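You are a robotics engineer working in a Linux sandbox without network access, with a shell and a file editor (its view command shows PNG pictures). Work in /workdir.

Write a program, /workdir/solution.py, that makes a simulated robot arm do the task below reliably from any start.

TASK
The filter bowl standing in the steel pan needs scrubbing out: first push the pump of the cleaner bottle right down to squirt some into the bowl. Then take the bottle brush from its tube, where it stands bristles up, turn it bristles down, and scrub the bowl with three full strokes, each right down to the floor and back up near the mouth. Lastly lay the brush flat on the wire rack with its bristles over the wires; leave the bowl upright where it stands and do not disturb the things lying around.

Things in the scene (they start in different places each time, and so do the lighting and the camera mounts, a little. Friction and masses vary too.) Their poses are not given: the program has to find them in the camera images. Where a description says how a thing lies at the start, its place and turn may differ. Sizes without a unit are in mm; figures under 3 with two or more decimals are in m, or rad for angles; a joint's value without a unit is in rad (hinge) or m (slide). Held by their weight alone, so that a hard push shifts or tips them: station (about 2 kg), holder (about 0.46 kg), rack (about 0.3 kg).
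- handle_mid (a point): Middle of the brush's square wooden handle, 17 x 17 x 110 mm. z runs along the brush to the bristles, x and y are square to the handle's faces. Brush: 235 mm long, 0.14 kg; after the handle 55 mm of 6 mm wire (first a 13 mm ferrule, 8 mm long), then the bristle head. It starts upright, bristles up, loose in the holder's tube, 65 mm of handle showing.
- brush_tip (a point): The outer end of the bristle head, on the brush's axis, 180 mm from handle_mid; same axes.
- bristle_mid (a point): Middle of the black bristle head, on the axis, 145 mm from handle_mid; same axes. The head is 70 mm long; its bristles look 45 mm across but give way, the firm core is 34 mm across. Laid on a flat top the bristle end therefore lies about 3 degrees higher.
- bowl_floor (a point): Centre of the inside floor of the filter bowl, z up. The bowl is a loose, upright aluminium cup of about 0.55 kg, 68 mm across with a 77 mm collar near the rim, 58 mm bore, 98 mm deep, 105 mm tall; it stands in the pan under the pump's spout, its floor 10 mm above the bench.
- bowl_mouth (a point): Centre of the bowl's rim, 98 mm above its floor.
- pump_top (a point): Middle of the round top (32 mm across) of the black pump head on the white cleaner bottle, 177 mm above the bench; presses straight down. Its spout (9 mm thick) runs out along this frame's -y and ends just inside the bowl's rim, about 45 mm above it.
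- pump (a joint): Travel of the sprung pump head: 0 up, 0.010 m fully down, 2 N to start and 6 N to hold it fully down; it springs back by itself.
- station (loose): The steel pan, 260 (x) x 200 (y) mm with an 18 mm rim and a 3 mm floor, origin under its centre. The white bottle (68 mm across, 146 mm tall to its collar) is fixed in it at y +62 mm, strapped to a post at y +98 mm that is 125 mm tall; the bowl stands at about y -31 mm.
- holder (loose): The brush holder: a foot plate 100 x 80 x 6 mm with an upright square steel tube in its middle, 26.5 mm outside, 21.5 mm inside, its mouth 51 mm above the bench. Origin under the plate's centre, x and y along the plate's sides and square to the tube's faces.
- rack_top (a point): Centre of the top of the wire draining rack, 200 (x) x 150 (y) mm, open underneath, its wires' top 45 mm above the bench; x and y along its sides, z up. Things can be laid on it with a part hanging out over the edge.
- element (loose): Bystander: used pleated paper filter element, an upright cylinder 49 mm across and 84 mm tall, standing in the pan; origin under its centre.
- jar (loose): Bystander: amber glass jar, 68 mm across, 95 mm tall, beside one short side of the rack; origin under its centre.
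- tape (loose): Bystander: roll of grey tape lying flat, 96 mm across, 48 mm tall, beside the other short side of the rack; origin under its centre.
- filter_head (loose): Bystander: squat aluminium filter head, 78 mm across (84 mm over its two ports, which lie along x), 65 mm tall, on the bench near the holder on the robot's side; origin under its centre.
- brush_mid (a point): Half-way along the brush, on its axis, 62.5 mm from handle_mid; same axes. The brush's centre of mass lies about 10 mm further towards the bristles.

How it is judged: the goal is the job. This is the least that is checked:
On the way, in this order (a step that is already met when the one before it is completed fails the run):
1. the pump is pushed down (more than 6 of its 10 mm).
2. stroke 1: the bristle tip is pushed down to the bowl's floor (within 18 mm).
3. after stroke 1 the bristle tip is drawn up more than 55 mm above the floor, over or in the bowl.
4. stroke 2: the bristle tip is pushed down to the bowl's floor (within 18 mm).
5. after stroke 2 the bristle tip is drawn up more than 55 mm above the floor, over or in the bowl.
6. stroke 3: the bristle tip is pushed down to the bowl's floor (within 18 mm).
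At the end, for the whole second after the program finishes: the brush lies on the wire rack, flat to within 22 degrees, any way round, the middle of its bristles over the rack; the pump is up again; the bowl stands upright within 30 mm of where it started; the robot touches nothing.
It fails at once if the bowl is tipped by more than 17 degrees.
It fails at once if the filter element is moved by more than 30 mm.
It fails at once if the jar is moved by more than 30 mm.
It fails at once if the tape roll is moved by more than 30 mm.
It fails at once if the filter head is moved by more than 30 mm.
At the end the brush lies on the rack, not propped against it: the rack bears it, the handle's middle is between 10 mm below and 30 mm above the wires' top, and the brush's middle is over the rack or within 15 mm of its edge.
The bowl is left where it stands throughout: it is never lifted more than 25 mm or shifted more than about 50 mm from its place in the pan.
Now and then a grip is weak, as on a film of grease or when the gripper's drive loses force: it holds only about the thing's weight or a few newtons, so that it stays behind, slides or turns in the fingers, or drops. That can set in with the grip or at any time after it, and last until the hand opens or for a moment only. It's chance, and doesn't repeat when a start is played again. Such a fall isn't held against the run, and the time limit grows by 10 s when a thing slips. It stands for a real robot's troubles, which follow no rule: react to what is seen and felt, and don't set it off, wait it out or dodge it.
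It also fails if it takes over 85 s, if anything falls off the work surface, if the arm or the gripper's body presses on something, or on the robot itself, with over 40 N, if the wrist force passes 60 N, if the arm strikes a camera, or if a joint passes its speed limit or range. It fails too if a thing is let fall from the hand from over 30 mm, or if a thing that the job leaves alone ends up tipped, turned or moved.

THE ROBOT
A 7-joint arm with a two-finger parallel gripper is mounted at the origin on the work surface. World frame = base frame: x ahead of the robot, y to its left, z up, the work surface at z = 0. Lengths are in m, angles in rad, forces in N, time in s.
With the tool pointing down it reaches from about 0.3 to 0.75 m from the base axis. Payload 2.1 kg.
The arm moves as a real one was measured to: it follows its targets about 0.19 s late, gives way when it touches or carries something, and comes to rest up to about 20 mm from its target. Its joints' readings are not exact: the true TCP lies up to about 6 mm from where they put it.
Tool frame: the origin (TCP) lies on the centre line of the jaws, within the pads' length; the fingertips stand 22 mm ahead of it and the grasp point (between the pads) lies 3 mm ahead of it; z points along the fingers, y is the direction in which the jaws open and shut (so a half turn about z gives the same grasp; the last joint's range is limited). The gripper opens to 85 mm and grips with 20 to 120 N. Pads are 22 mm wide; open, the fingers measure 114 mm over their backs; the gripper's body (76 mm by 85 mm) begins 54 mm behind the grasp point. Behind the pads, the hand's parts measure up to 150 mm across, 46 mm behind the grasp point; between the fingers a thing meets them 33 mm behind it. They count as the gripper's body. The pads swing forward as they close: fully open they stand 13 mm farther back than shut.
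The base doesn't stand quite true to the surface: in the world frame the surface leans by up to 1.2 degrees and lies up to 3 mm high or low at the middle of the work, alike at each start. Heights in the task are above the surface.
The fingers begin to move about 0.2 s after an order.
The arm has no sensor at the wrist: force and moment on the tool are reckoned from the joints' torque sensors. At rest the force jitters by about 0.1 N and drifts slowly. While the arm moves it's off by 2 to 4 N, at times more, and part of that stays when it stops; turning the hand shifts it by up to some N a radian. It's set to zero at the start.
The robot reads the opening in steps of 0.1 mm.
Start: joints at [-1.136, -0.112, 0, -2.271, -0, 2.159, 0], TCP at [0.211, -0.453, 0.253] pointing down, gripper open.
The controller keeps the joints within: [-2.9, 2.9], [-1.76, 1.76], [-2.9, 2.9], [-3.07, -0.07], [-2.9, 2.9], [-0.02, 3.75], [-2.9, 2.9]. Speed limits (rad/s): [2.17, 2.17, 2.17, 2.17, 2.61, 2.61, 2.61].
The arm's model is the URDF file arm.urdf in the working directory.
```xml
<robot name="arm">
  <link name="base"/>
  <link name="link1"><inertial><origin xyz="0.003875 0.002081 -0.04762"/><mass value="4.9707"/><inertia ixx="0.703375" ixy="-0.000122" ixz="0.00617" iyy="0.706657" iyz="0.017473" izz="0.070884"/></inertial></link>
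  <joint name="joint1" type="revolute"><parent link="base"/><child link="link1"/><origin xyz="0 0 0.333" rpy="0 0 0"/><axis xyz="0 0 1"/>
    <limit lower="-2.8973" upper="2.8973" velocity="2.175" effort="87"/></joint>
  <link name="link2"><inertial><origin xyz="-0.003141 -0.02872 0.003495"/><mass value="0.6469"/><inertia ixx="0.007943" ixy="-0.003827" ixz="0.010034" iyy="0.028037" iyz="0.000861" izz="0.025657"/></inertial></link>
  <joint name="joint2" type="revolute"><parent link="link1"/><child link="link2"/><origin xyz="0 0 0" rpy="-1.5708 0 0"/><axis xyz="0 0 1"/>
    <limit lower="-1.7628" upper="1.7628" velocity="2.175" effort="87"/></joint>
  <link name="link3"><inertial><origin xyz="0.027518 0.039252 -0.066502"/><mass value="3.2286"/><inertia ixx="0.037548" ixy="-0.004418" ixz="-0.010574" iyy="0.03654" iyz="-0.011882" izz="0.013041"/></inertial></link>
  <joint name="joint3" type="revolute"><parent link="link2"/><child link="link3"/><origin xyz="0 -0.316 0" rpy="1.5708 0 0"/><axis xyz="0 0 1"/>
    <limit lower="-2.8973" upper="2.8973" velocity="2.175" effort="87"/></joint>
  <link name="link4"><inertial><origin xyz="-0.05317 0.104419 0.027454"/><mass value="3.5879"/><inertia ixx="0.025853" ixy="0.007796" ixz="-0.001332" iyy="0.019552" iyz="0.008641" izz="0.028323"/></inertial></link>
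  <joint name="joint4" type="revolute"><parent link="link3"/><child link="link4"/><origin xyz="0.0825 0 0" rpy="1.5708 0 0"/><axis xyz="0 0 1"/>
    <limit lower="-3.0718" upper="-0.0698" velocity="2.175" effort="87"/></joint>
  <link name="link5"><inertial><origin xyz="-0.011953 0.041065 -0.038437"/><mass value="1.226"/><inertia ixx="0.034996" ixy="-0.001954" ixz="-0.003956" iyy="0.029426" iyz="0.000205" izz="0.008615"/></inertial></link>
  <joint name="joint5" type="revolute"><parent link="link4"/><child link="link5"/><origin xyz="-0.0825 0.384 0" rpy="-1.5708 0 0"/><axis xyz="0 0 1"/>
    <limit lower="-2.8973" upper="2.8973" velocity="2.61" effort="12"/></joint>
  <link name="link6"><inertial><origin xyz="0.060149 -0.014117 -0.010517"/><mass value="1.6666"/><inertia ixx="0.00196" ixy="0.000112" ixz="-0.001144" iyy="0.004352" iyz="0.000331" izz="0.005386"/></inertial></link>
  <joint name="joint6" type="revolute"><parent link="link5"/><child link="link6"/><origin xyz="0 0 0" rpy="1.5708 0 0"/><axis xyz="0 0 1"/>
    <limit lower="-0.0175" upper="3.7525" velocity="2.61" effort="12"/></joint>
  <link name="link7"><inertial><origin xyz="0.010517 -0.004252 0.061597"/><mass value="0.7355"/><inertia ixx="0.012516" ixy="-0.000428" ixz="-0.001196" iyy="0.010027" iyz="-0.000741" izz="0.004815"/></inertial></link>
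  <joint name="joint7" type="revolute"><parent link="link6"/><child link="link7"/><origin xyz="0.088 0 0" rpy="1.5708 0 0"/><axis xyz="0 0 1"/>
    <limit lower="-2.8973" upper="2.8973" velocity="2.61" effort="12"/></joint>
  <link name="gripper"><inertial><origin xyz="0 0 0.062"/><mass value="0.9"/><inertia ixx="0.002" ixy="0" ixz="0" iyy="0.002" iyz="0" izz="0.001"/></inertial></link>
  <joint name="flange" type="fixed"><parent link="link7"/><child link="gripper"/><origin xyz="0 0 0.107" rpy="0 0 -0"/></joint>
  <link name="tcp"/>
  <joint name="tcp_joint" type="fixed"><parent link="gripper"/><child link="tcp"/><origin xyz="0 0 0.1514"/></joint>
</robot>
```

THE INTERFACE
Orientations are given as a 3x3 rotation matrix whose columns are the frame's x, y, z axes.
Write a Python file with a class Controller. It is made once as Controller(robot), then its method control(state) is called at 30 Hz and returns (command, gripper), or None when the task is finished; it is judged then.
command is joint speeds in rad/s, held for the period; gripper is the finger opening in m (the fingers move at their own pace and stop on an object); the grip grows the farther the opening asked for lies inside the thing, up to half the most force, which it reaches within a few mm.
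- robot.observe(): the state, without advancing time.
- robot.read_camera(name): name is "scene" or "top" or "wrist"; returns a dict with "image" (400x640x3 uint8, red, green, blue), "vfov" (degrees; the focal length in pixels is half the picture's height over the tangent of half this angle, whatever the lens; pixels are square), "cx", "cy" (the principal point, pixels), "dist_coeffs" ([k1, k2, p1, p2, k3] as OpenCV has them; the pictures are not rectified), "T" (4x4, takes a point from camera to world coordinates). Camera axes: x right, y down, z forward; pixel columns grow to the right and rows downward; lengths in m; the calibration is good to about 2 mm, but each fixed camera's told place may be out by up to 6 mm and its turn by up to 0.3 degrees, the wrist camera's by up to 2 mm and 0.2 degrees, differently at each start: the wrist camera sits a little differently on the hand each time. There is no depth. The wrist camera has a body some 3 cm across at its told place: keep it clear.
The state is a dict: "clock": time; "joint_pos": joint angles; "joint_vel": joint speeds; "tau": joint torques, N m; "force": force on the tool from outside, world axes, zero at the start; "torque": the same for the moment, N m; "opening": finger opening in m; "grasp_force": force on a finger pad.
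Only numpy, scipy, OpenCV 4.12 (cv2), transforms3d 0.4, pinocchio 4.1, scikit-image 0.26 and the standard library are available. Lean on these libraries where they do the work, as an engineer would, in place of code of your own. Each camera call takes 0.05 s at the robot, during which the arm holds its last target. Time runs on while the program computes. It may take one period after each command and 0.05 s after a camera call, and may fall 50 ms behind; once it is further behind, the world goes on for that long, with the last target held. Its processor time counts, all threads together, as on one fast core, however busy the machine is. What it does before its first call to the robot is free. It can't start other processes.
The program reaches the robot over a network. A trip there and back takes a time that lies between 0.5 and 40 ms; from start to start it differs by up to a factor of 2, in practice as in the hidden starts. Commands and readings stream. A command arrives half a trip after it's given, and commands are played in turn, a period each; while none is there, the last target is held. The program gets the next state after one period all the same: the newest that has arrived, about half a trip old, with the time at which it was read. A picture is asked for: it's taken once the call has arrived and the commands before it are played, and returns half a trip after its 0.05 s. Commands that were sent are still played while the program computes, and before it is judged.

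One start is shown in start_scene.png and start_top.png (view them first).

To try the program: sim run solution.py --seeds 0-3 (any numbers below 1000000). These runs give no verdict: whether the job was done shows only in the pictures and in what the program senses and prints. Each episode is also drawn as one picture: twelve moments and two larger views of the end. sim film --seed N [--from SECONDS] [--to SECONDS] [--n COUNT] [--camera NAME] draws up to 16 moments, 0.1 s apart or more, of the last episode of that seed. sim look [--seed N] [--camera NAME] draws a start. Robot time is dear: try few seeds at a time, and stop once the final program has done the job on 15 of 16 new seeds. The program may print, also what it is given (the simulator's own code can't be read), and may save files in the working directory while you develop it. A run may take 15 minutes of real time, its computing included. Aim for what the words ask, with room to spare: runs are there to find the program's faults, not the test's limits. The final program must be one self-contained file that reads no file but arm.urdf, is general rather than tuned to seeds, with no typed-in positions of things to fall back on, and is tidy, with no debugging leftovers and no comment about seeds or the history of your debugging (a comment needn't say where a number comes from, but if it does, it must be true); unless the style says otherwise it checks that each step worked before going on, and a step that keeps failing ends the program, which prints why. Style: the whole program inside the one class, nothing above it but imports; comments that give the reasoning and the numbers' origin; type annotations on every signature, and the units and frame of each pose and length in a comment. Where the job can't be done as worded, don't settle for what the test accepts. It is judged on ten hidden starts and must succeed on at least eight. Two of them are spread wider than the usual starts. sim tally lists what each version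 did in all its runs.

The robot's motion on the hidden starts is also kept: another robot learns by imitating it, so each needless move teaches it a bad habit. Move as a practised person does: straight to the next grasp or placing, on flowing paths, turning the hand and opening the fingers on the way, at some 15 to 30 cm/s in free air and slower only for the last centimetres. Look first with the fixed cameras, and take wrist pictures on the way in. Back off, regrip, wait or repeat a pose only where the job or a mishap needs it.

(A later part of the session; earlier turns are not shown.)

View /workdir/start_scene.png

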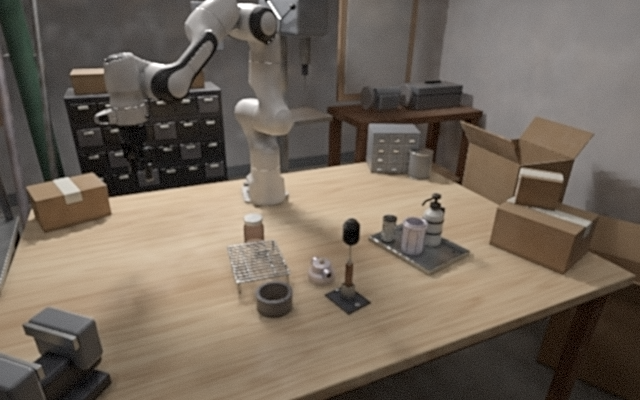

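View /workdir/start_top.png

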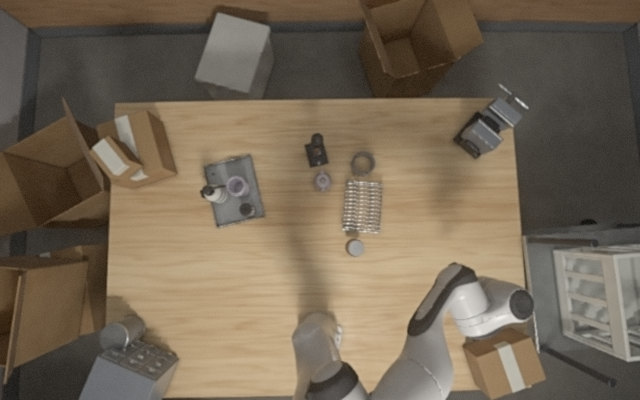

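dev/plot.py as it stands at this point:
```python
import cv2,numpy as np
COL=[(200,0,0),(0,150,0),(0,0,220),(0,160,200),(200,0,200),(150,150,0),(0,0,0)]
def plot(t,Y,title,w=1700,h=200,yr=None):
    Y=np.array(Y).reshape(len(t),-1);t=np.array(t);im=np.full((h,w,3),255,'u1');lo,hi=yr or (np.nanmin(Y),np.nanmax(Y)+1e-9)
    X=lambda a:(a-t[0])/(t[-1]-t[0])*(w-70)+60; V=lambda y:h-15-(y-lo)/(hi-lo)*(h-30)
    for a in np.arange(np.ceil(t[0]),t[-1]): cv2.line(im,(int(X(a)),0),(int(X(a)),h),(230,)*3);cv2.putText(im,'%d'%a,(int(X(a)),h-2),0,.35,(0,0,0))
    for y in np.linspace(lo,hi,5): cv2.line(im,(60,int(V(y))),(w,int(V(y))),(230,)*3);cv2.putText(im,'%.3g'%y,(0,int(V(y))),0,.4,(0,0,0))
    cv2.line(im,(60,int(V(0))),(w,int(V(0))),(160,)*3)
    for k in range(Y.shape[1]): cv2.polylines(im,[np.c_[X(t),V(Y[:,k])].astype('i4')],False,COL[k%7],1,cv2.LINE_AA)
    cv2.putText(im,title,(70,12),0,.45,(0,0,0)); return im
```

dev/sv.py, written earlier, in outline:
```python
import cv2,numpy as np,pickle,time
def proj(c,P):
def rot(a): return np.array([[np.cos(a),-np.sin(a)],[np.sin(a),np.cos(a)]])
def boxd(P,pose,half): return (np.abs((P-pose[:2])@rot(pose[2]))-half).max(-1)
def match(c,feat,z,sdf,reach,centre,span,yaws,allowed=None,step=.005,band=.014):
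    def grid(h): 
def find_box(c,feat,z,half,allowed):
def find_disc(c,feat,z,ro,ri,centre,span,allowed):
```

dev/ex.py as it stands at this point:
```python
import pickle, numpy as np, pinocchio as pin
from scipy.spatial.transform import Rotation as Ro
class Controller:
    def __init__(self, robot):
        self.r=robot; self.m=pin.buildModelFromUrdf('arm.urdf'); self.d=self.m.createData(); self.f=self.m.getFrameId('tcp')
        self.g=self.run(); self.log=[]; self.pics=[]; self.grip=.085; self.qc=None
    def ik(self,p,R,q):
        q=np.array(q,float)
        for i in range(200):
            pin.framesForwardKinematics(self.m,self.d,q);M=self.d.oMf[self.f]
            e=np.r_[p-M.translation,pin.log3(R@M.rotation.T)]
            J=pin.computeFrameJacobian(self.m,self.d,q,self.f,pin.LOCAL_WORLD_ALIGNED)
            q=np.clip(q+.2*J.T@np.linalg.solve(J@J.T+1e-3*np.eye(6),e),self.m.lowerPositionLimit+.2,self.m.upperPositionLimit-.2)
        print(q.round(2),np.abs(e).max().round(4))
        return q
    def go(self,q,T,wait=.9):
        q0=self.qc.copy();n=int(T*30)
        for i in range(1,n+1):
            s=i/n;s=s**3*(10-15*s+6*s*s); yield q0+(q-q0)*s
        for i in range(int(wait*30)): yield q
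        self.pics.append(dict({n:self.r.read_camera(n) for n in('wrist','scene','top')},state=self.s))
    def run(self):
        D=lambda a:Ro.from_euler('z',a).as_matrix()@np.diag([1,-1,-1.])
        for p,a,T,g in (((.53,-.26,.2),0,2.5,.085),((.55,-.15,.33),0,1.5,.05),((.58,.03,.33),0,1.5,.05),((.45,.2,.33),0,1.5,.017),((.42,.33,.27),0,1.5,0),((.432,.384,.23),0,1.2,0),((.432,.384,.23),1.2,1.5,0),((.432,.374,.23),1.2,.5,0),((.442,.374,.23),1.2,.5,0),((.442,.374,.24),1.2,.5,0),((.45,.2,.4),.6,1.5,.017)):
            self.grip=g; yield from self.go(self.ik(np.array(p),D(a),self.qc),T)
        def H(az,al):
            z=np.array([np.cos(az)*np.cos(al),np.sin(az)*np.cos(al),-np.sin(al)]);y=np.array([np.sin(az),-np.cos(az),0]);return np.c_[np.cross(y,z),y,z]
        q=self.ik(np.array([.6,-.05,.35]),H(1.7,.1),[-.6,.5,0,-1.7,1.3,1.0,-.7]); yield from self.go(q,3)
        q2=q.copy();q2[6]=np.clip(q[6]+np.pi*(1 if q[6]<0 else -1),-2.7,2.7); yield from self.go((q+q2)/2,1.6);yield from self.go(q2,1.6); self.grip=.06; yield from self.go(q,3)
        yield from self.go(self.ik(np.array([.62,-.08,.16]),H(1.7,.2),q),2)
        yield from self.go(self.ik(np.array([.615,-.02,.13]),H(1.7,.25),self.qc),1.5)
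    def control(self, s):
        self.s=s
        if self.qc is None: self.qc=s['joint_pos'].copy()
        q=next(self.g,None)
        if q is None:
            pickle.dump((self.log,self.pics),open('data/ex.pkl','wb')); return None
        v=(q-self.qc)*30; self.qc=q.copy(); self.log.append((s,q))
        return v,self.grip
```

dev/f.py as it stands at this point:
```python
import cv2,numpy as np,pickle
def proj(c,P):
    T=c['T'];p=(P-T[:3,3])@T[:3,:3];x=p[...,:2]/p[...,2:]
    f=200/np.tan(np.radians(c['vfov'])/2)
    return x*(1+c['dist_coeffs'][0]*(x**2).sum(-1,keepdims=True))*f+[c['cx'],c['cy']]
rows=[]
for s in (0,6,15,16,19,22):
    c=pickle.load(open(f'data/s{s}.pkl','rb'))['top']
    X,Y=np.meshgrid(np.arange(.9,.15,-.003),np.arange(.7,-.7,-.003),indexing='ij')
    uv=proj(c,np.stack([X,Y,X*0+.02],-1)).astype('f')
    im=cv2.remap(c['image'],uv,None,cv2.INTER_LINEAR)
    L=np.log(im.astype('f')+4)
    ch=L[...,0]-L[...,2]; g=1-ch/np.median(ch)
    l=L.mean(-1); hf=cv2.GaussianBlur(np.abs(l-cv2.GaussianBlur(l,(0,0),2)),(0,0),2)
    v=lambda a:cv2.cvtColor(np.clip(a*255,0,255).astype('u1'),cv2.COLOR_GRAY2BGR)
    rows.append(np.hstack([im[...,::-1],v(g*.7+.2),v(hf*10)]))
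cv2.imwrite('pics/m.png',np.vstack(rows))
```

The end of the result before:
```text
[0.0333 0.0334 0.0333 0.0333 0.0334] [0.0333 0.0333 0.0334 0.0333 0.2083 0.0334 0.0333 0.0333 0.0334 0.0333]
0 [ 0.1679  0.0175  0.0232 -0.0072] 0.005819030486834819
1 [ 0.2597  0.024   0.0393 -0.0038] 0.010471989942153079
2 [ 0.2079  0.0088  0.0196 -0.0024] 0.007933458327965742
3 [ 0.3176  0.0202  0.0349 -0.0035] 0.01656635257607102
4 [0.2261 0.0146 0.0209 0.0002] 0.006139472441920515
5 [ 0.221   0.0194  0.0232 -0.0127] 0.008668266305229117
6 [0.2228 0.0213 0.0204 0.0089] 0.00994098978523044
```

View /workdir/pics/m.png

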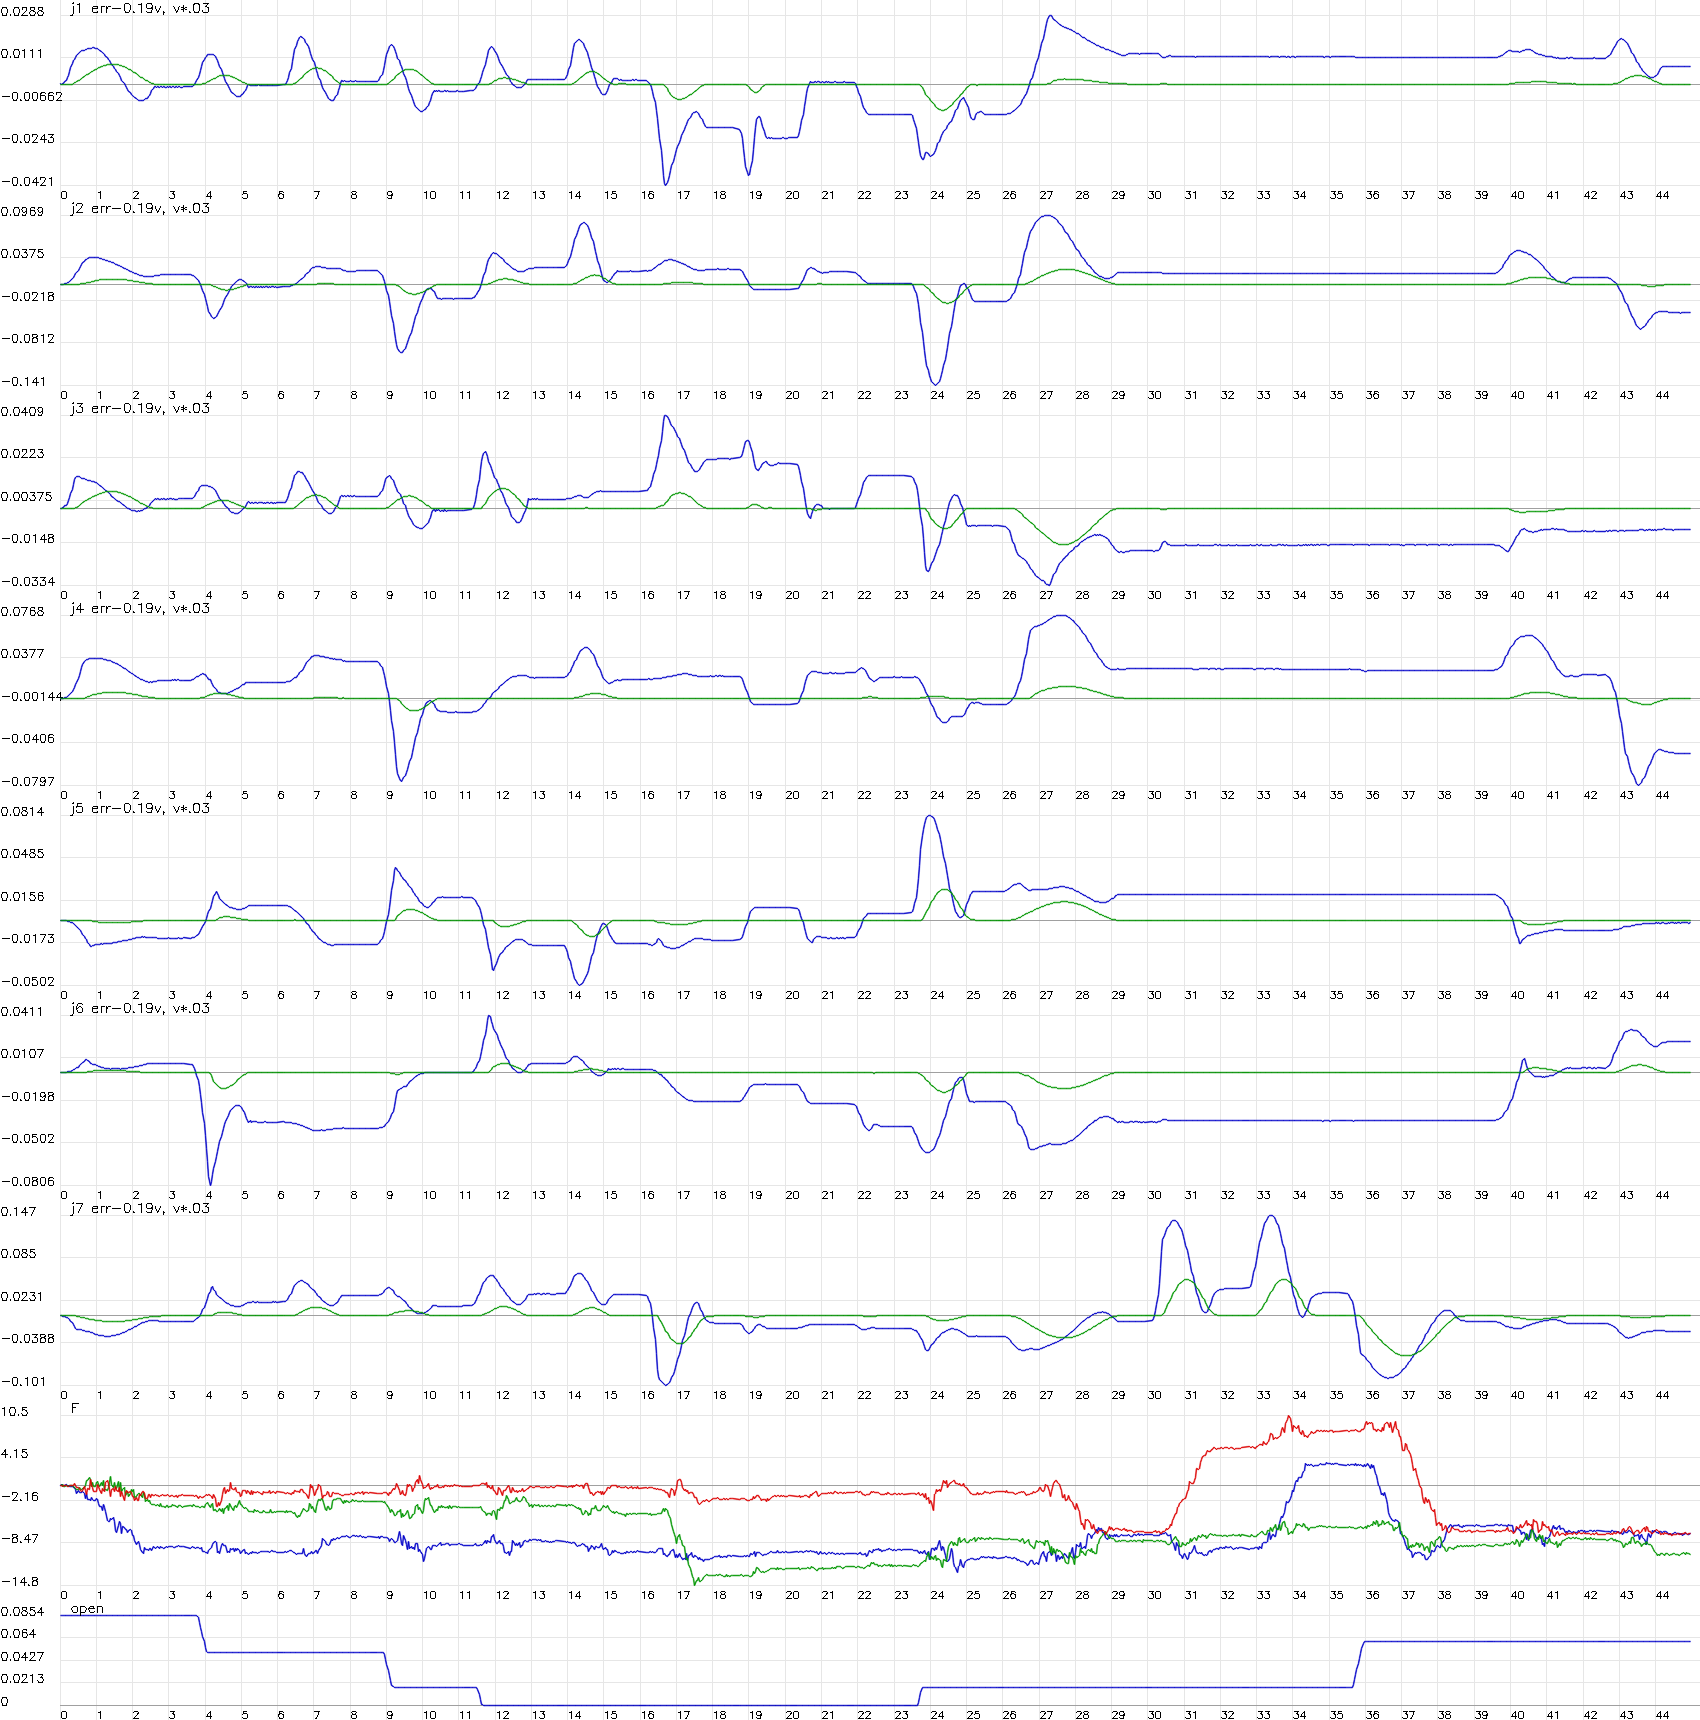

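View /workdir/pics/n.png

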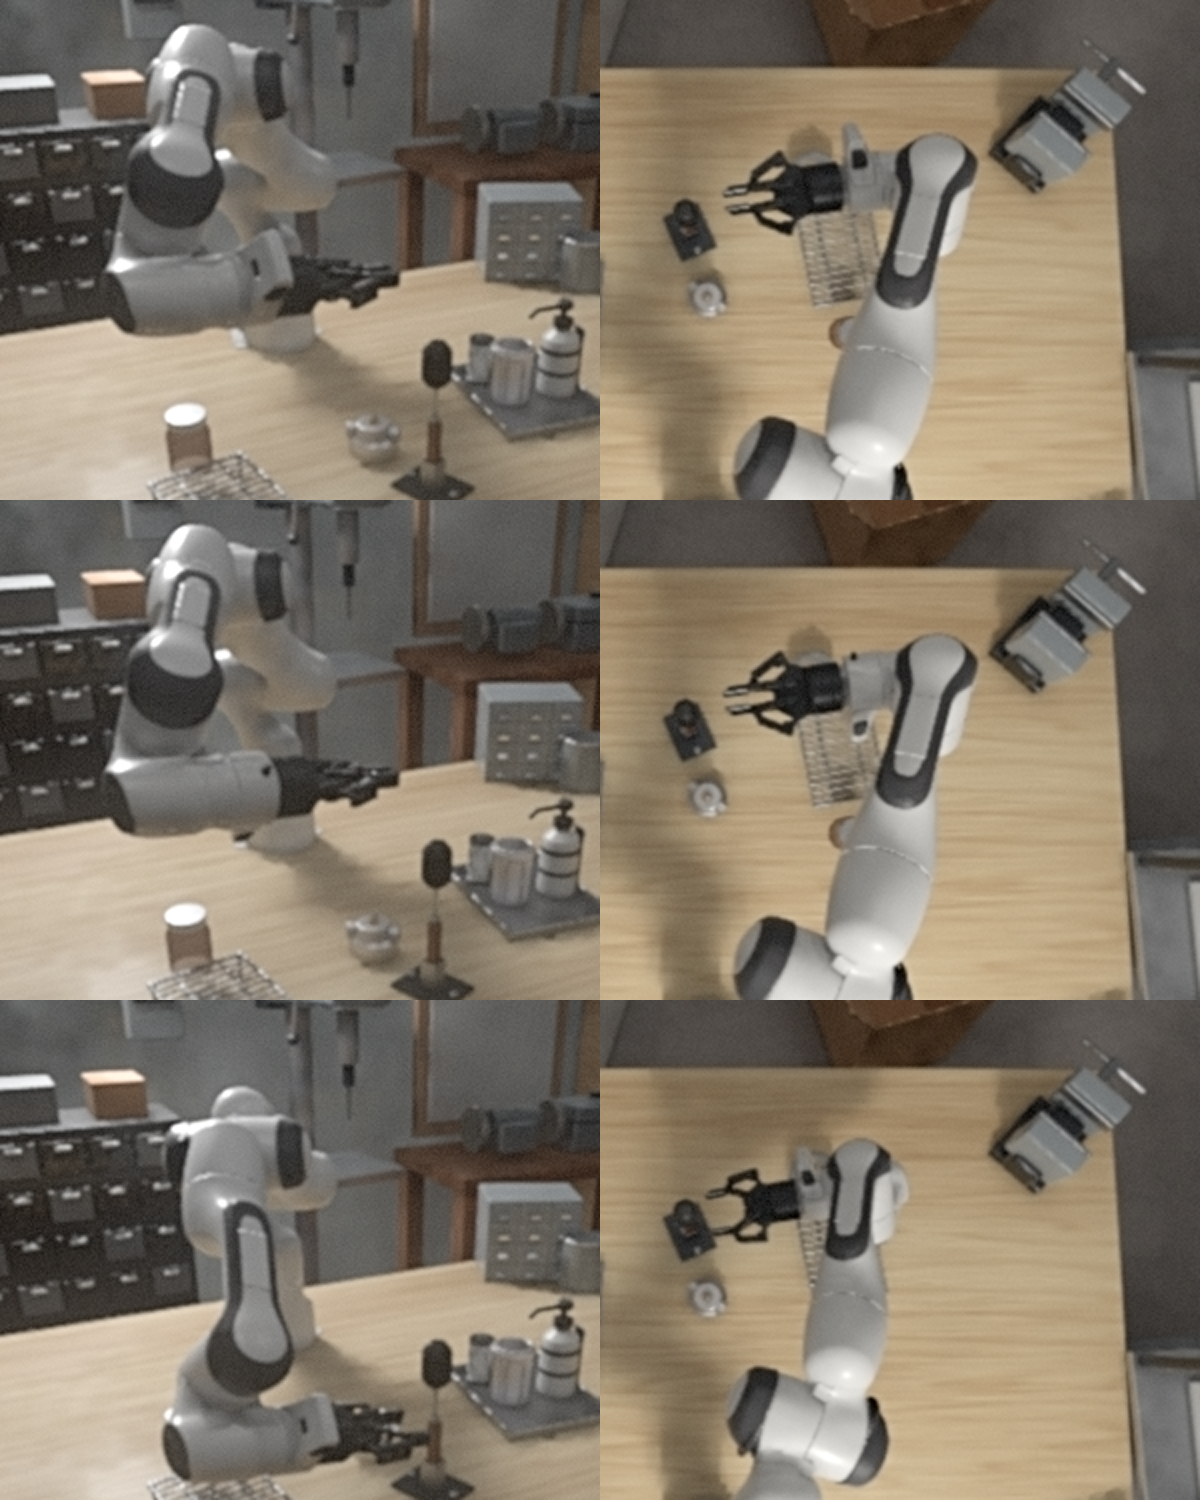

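```bash
cd /workdir; cat > dev/ident.py <<'E'
import pickle,numpy as np,pinocchio as pin
from scipy.optimize import least_squares
np.set_printoptions(precision=3,suppress=True,linewidth=200)
log,P=pickle.load(open('data/ex.pkl','rb'))
t=np.array([s['clock'] for s,q in log]);q=np.array([s['joint_pos'] for s,q in log]);qc=np.array([q for s,q in log]);v=np.array([s['joint_vel'] for s,q in log]);tau=np.array([s['tau'] for s,q in log])
a=np.gradient(v,t,axis=0)
m=pin.buildModelFromUrdf('arm.urdf');d=m.createData()
dyn=np.array([pin.rnea(m,d,*x).copy()-pin.computeGeneralizedGravity(m,d,x[0]) for x in zip(q,v,a)])
for fr in('gripper','tcp'):
  J=np.array([pin.computeFrameJacobian(m,d,x,m.getFrameId(fr),pin.LOCAL_WORLD_ALIGNED) for x in q])
  for dl in (1,1.5,2,2.5,3):
    e=np.stack([np.interp(t-dl/30,t,qc[:,j]) for j in range(7)],1)-q
    W=np.abs(v)>.015
    def res(x):
        Kq,Dq,fc,off,arm=x[:35].reshape(5,7);kx,kr,dx,dr=x[35:]
        ee=e+off
        F=np.einsum('nij,nj->ni',J,ee)*np.repeat([kx,kr],3)-np.einsum('nij,nj->ni',J,v)*np.repeat([dx,dr],3)
        r=Kq*ee-Dq*v+np.einsum('nij,ni->nj',J,F)-fc*np.sign(v)-dyn-arm*a
        return np.r_[r[W],(Kq.sum()-215)*10]
    s=least_squares(res,np.r_[[40,30,50,25,35,25,10],[4,6,5,5,3,2,1],np.ones(7)*.5,np.zeros(14),400,15,37,2])
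    print(fr,dl,s.fun.std(),s.x[35:]);
    if dl in(1.5,2):print(s.x[:35].reshape(5,7))
E
python dev/ident.py
```

```text
gripper 1 0.18161235540312484 [204.226   7.644  30.967   1.752]
gripper 1.5 0.1721659553103286 [226.216   9.007  31.431   1.886]
[[61.908 29.004 42.084 13.51  38.557 25.884  4.05 ]
 [10.888  7.265  7.668  4.189  6.373  4.116  0.455]
 [ 1.011  0.961  0.669  0.427  0.643  0.656  0.275]
 [ 0.003  0.003 -0.002 -0.005  0.     0.008 -0.012]
 [ 0.687  0.409  0.426  0.448  0.405  0.311  0.124]]
gripper 2 0.16474627758291138 [251.281  10.466  31.712   1.993]
[[57.174 30.783 42.781 14.824 39.735 25.716  3.984]
 [ 9.394  7.404  7.024  4.281  5.911  3.667  0.37 ]
 [ 0.93   0.997  0.678  0.489  0.672  0.675  0.298]
 [ 0.003  0.003 -0.001 -0.005  0.     0.008 -0.011]
 [ 0.42   0.372  0.286  0.404  0.306  0.241  0.098]]
gripper 2.5 0.16132608001652549 [273.54   11.506  30.824   1.977]
gripper 3 0.16264354369612607 [296.46   12.31   29.382   1.887]
tcp 1 0.27611982115125666 [128.838   5.922  18.925   1.512]
tcp 1.5 0.27469496252981984 [138.153   7.218  18.442   1.672]
[[52.282 30.812 34.086  1.774 55.246 36.215  4.583]
 [ 9.683  6.819  5.136  2.435  9.2    5.831  0.436]
 [ 0.743  0.868  0.654  0.008  0.894  1.002  0.262]
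 [ 0.003  0.002 -0.001 -0.008 -0.001  0.01  -0.011]
 [ 0.025  0.104 -0.407  0.366  0.585  0.575  0.113]]
tcp 2 0.27484395897923386 [147.341   8.635  17.628   1.812]
[[49.163 31.931 33.158  2.691 57.262 36.289  4.503]
 [ 8.633  6.727  4.418  2.655  8.596  5.29   0.329]
 [ 0.665  0.87   0.647  0.047  0.936  1.027  0.284]
 [ 0.003  0.003 -0.001 -0.007 -0.001  0.01  -0.011]
 [-0.212  0.031 -0.559  0.357  0.453  0.481  0.09 ]]
tcp 2.5 0.2756093590678138 [154.245   9.772  16.155   1.855]
tcp 3 0.27834094283155913 [159.014  10.71   14.206   1.827]
```

```bash
cd /workdir; cat > dev/ident2.py <<'E'
exec(open('dev/ident.py').read().split('for fr in')[0])
import sys;sys.path.insert(0,'dev')
from plot import *
J=np.array([pin.computeFrameJacobian(m,d,x,m.getFrameId('gripper'),pin.LOCAL_WORLD_ALIGNED) for x in q])
g=np.array([pin.computeGeneralizedGravity(m,d,x).copy() for x in q])
for dl in (1.5,2,2.5,3,2.3):
    e=np.stack([np.interp(t-dl/30,t,qc[:,j]) for j in range(7)],1)-q
    W=np.abs(v)>.015
    def full(x,f=1):
        Kq,Dq,fc,off,arm,fl=x[:42].reshape(6,7);kx,kr,dx,dr=x[42:]
        F=np.einsum('nij,nj->ni',J,e)*np.repeat([kx,kr],3)-np.einsum('nij,nj->ni',J,v)*np.repeat([dx,dr],3)
        return Kq*e-Dq*v+np.einsum('nij,ni->nj',J,F)-f*(fc+fl*np.abs(g))*np.sign(v)-dyn-arm*a+off
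    s=least_squares(lambda x:np.r_[full(x)[W],(x[:7]-[40,30,50,25,35,25,10])*3],np.r_[[40,30,50,25,35,25,10],[4,6,5,5,3,2,1],np.ones(7)*.5,np.zeros(21),400,15,37,2])
    print(dl,s.fun.std(),s.x[42:]);print(s.x[:42].reshape(6,7))
r=full(s.x,0)
cv2.imwrite('pics/m.png',np.vstack([plot(t,np.c_[r[:,j],np.clip(v[:,j]*3,-1,1)],f'fric {j+1}') for j in range(7)]))
E
python dev/ident2.py
```

View /workdir/pics/m.png

```text
1.5 0.16330752018106773 [250.528   9.055  35.589   1.936]
[[   40.005    29.948    49.976    24.915    34.98     24.984     9.968]
 [    7.354     7.188     9.003     7.222     5.55      3.571     1.406]
 [    0.836     1.05      0.537     1.775     0.664     0.703     0.387]
 [    0.339     0.553     0.041    -0.279    -0.102     0.255    -0.125]
 [    0.569     0.564     0.685     0.697     0.345     0.257     0.187]
 [-1206.226     0.002     0.031    -0.046    -0.053    -0.002     1.629]]
2 0.15265693527165788 [275.461  10.304  35.368   2.001]
[[  40.002   29.955   49.984   24.929   34.982   24.986    9.968]
 [   6.721    6.939    8.189    6.773    4.952    3.162    1.246]
 [   0.843    1.043    0.522    1.55     0.665    0.709    0.407]
 [   0.324    0.6      0.023   -0.298   -0.108    0.249   -0.13 ]
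 [   0.396    0.475    0.5      0.571    0.247    0.189    0.143]
 [-430.823    0.003    0.033   -0.034   -0.042    0.004    1.479]]
2.5 0.14795128943131225 [296.849  11.11   33.908   1.946]
[[  40.      29.96    49.99    24.939   34.983   24.988    9.967]
 [   6.051    6.655    7.358    6.313    4.37     2.752    1.092]
 [   0.847    1.032    0.504    1.328    0.663    0.71     0.419]
 [   0.307    0.639    0.006   -0.312   -0.111    0.242   -0.133]
 [   0.218    0.374    0.316    0.451    0.164    0.134    0.101]
 [-398.255    0.003    0.036   -0.022   -0.033    0.01     1.41 ]]
3 0.14961946447392185 [318.036  11.634  31.825   1.817]
[[  39.996   29.964   49.996   24.946   34.984   24.99     9.964]
 [   5.374    6.368    6.523    5.854    3.814    2.349    0.948]
 [   0.846    1.018    0.48     1.078    0.658    0.705    0.425]
 [   0.286    0.678   -0.013   -0.324   -0.113    0.234   -0.134]
 [   0.006    0.257    0.095    0.325    0.083    0.081    0.054]
 [-403.144    0.003    0.04    -0.009   -0.025    0.016    1.336]]
2.3 0.14920156090056777 [288.237  10.814  34.557   1.976]
[[ 40.001  29.958  49.987  24.935  34.983  24.987   9.967]
 [  6.32    6.769   7.69    6.497   4.6     2.915   1.152]
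 [  0.846   1.037   0.512   1.421   0.664   0.71    0.415]
 [  0.314   0.624   0.013  -0.307  -0.11    0.245  -0.132]
 [  0.293   0.416   0.393   0.5     0.197   0.156   0.118]
 [426.979   0.003   0.035  -0.027  -0.037   0.008   1.439]]
```

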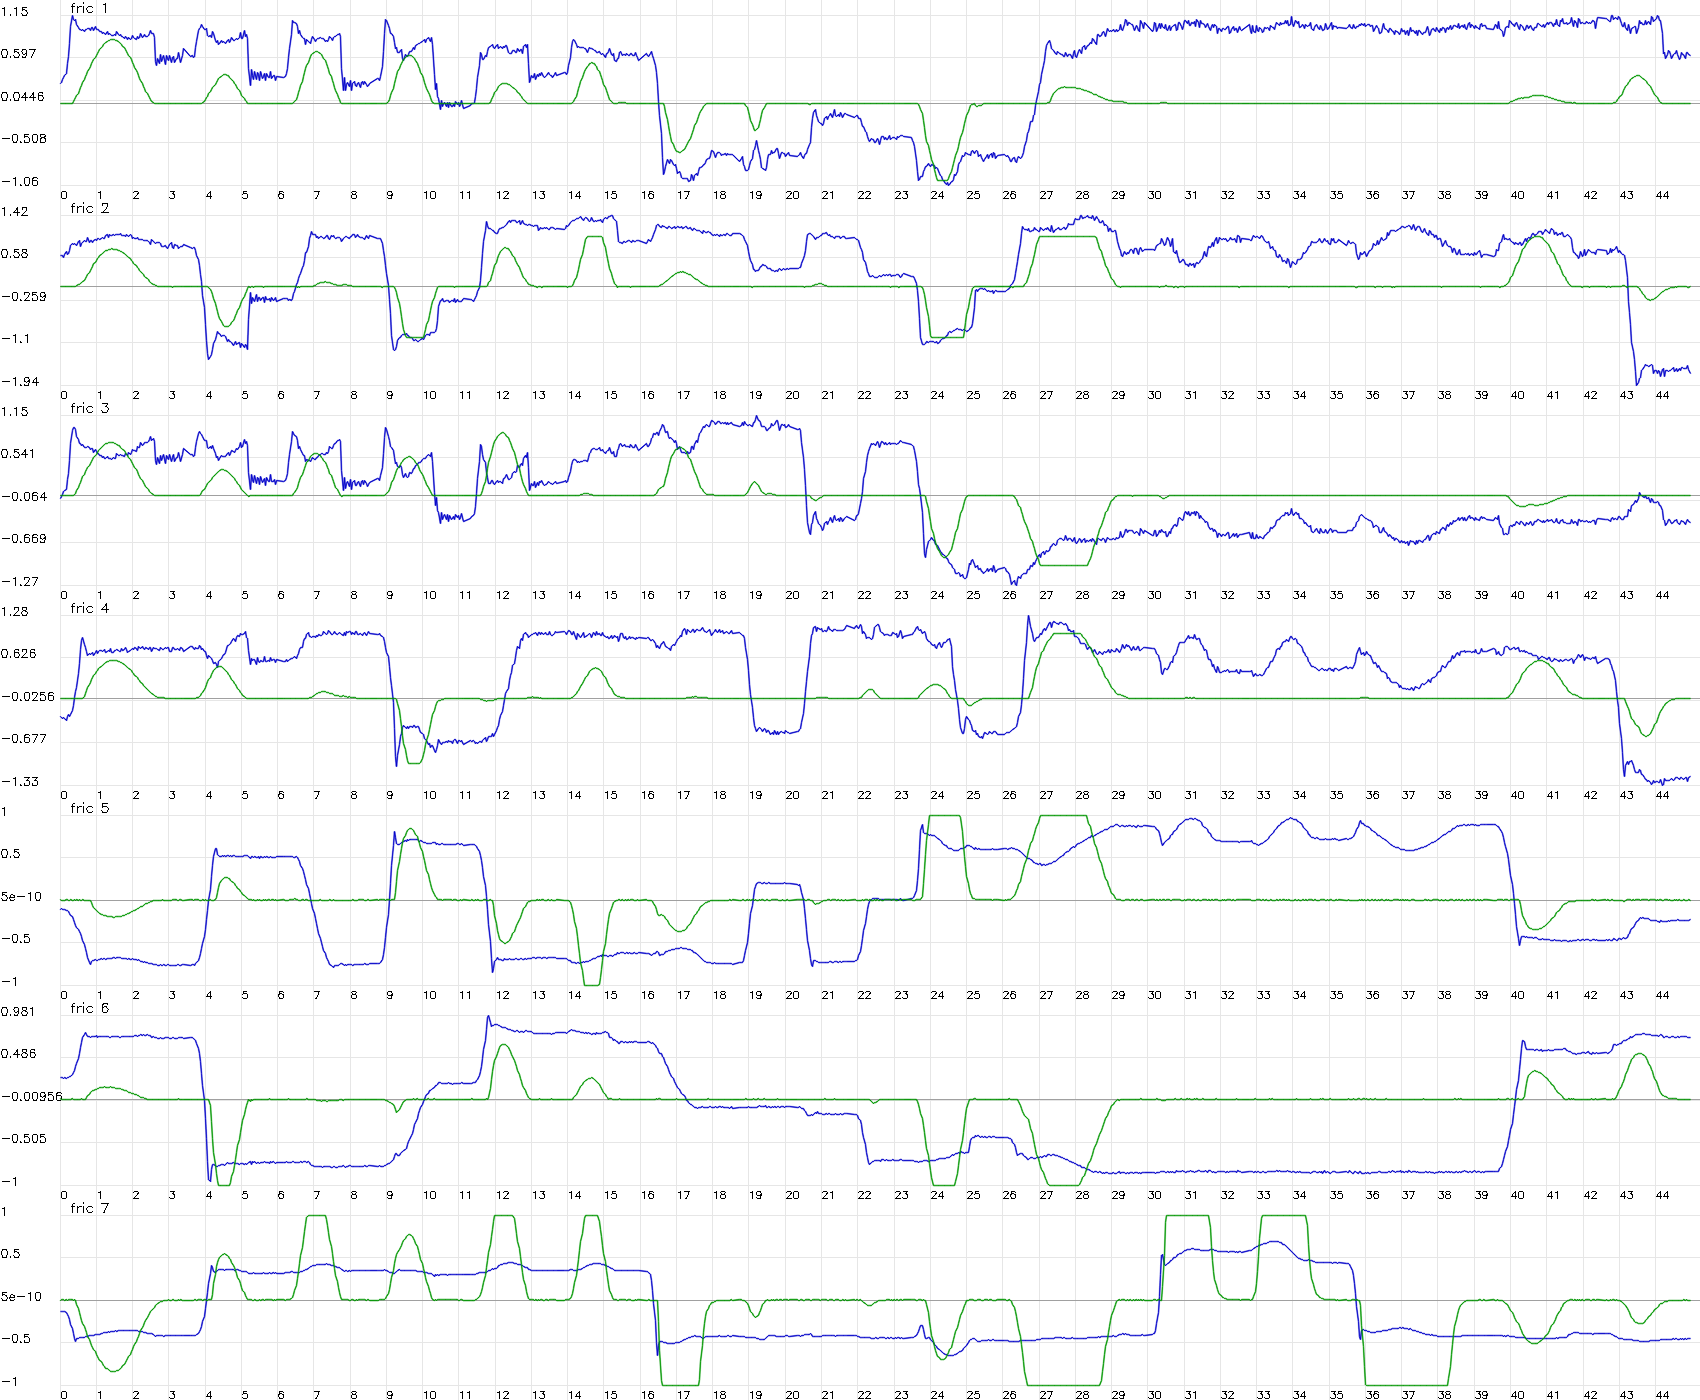

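```bash
cd /workdir; python -c "
import cv2,numpy as np,pickle
log,P=pickle.load(open('data/ex.pkl','rb'))
def c(i,x,y):
    im=cv2.resize(P[i]['wrist']['image'][y:y+210,x:x+210],None,fx=3,fy=3,interpolation=2)
    for k in range(0,210,20): cv2.putText(im,str(x+k),(k*3,10),0,.35,(255,0,0));cv2.putText(im,str(y+k),(0,k*3),0,.35,(255,0,0))
    return im
cv2.imwrite('pics/m.png',np.vstack([np.hstack([c(3,330,40),c(4,220,70),c(5,150,80)]),np.hstack([c(6,180,20),c(15,210,130),c(1,390,120)])])[...,::-1])"
```

View /workdir/pics/m.png

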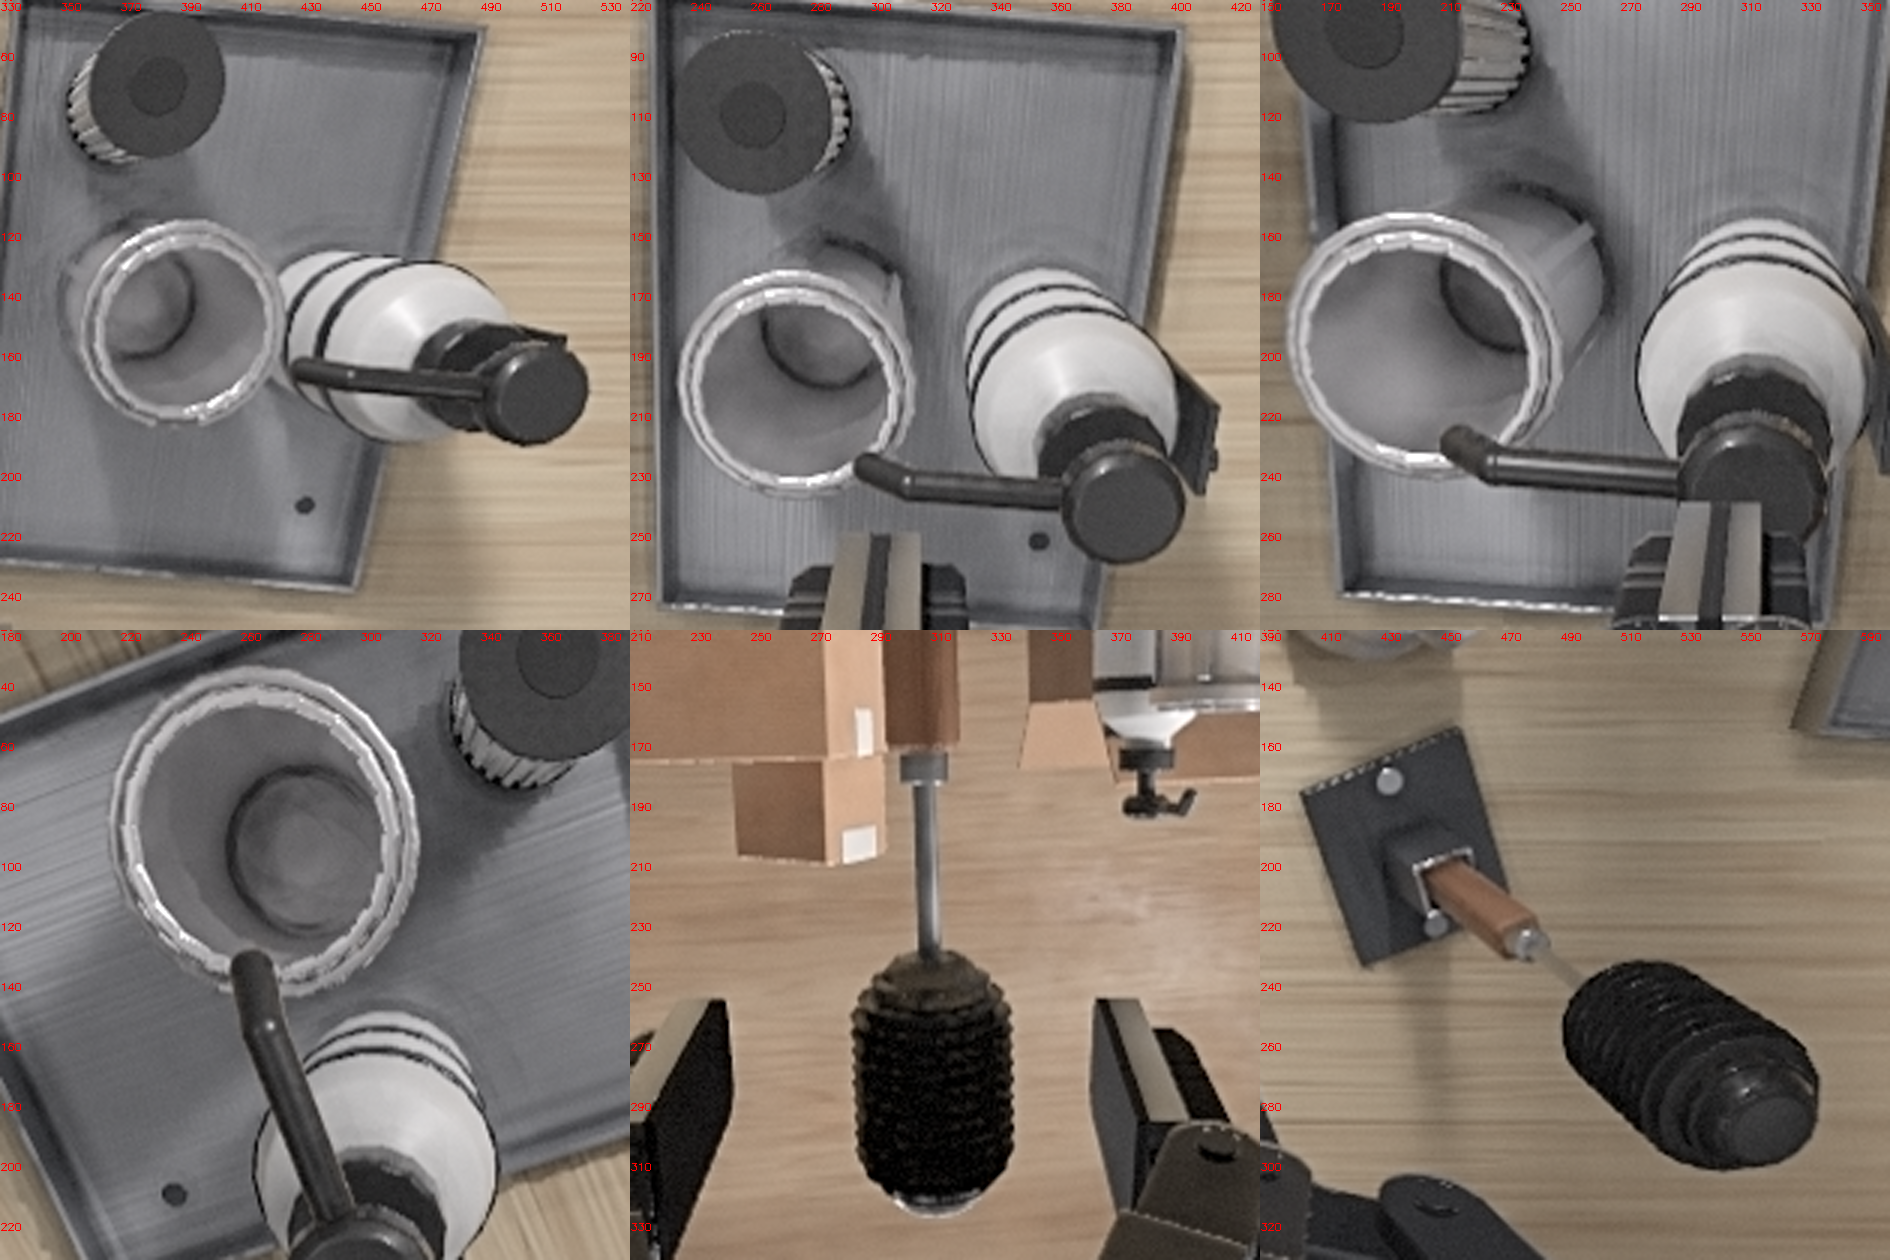

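```bash
cd /workdir; cat > dev/tri.py <<'E'
import sys;sys.path.insert(0,'dev')
from sv import *
from scipy.optimize import least_squares
np.set_printoptions(precision=4,suppress=True)
log,P=pickle.load(open('data/ex.pkl','rb'))
O=dict(tip={3:(431.5,163.2),4:(299.8,225.5),5:(215.8,226.8),6:(263.8,133.2)},knee={3:(447.2,165.2),4:(312.2,232.2),5:(226.5,234.2),6:(267.5,152.5)},pump={3:(509.2,170.5),4:(384.5,239.8)},rim={3:(391.5,148.2),4:(274.5,198.2),5:(203.2,194.8),6:(266.5,86.5)},dot={3:(431.3,208),4:(356,250),6:(237.8,207.8)})
for k,o in O.items():
    s=least_squares(lambda x:np.concatenate([proj(P[i]['wrist'],x)-u for i,u in o.items()]),[.43,.3,.1]);print(k,s.x,s.fun.round(1))
import pinocchio as pin
m=pin.buildModelFromUrdf('arm.urdf');D=m.createData()
for i in (0,5,11,13,16):
    pin.framesForwardKinematics(m,D,P[i]['state']['joint_pos']);print((np.linalg.inv(D.oMf[m.getFrameId('tcp')].homogeneous)@P[i]['wrist']['T'])[:3].ravel())
print(proj(dict(P[4]['wrist'],T=np.linalg.inv(D.oMf[m.getFrameId('tcp')].homogeneous)@P[16]['wrist']['T']),np.array([-.011,0,.022])))
E
python dev/tri.py
```

```text
tip [0.4287 0.3175 0.1588] [ 2.4  2.1  0.3 -1.1  0.4 -1.6 -1.7 -1.4]
knee [0.4289 0.3279 0.1707] [ 2.6  3.   0.5 -1.7  0.1 -1.5 -1.6 -1.5]
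pump [0.4315 0.3811 0.1753] [ 1.5  3.1 -1.3 -2.5]
rim [0.4227 0.2894 0.1045] [ 0.6  2.1  0.  -0.6 -0.2 -1.1 -0.1 -0.3]
dot [ 0.5257  0.3857 -0.0016] [ 1.3  1.6  0.7 -1.3 -0.6 -1.5]
[-0.0007  0.9538  0.3004 -0.0761 -1.     -0.0005 -0.0007 -0.0086 -0.0005
 -0.3004  0.9538 -0.1206]
[-0.0007  0.9538  0.3004 -0.0761 -1.     -0.0005 -0.0006 -0.0086 -0.0005
 -0.3004  0.9538 -0.1206]
[-0.0007  0.9538  0.3004 -0.0761 -1.     -0.0005 -0.0007 -0.0086 -0.0005
 -0.3004  0.9538 -0.1206]
[-0.0007  0.9538  0.3004 -0.0761 -1.     -0.0005 -0.0006 -0.0086 -0.0004
 -0.3004  0.9538 -0.1206]
[-0.0007  0.9538  0.3004 -0.0761 -1.     -0.0005 -0.0006 -0.0086 -0.0004
 -0.3004  0.9538 -0.1207]
[301.4105 239.9954]
```

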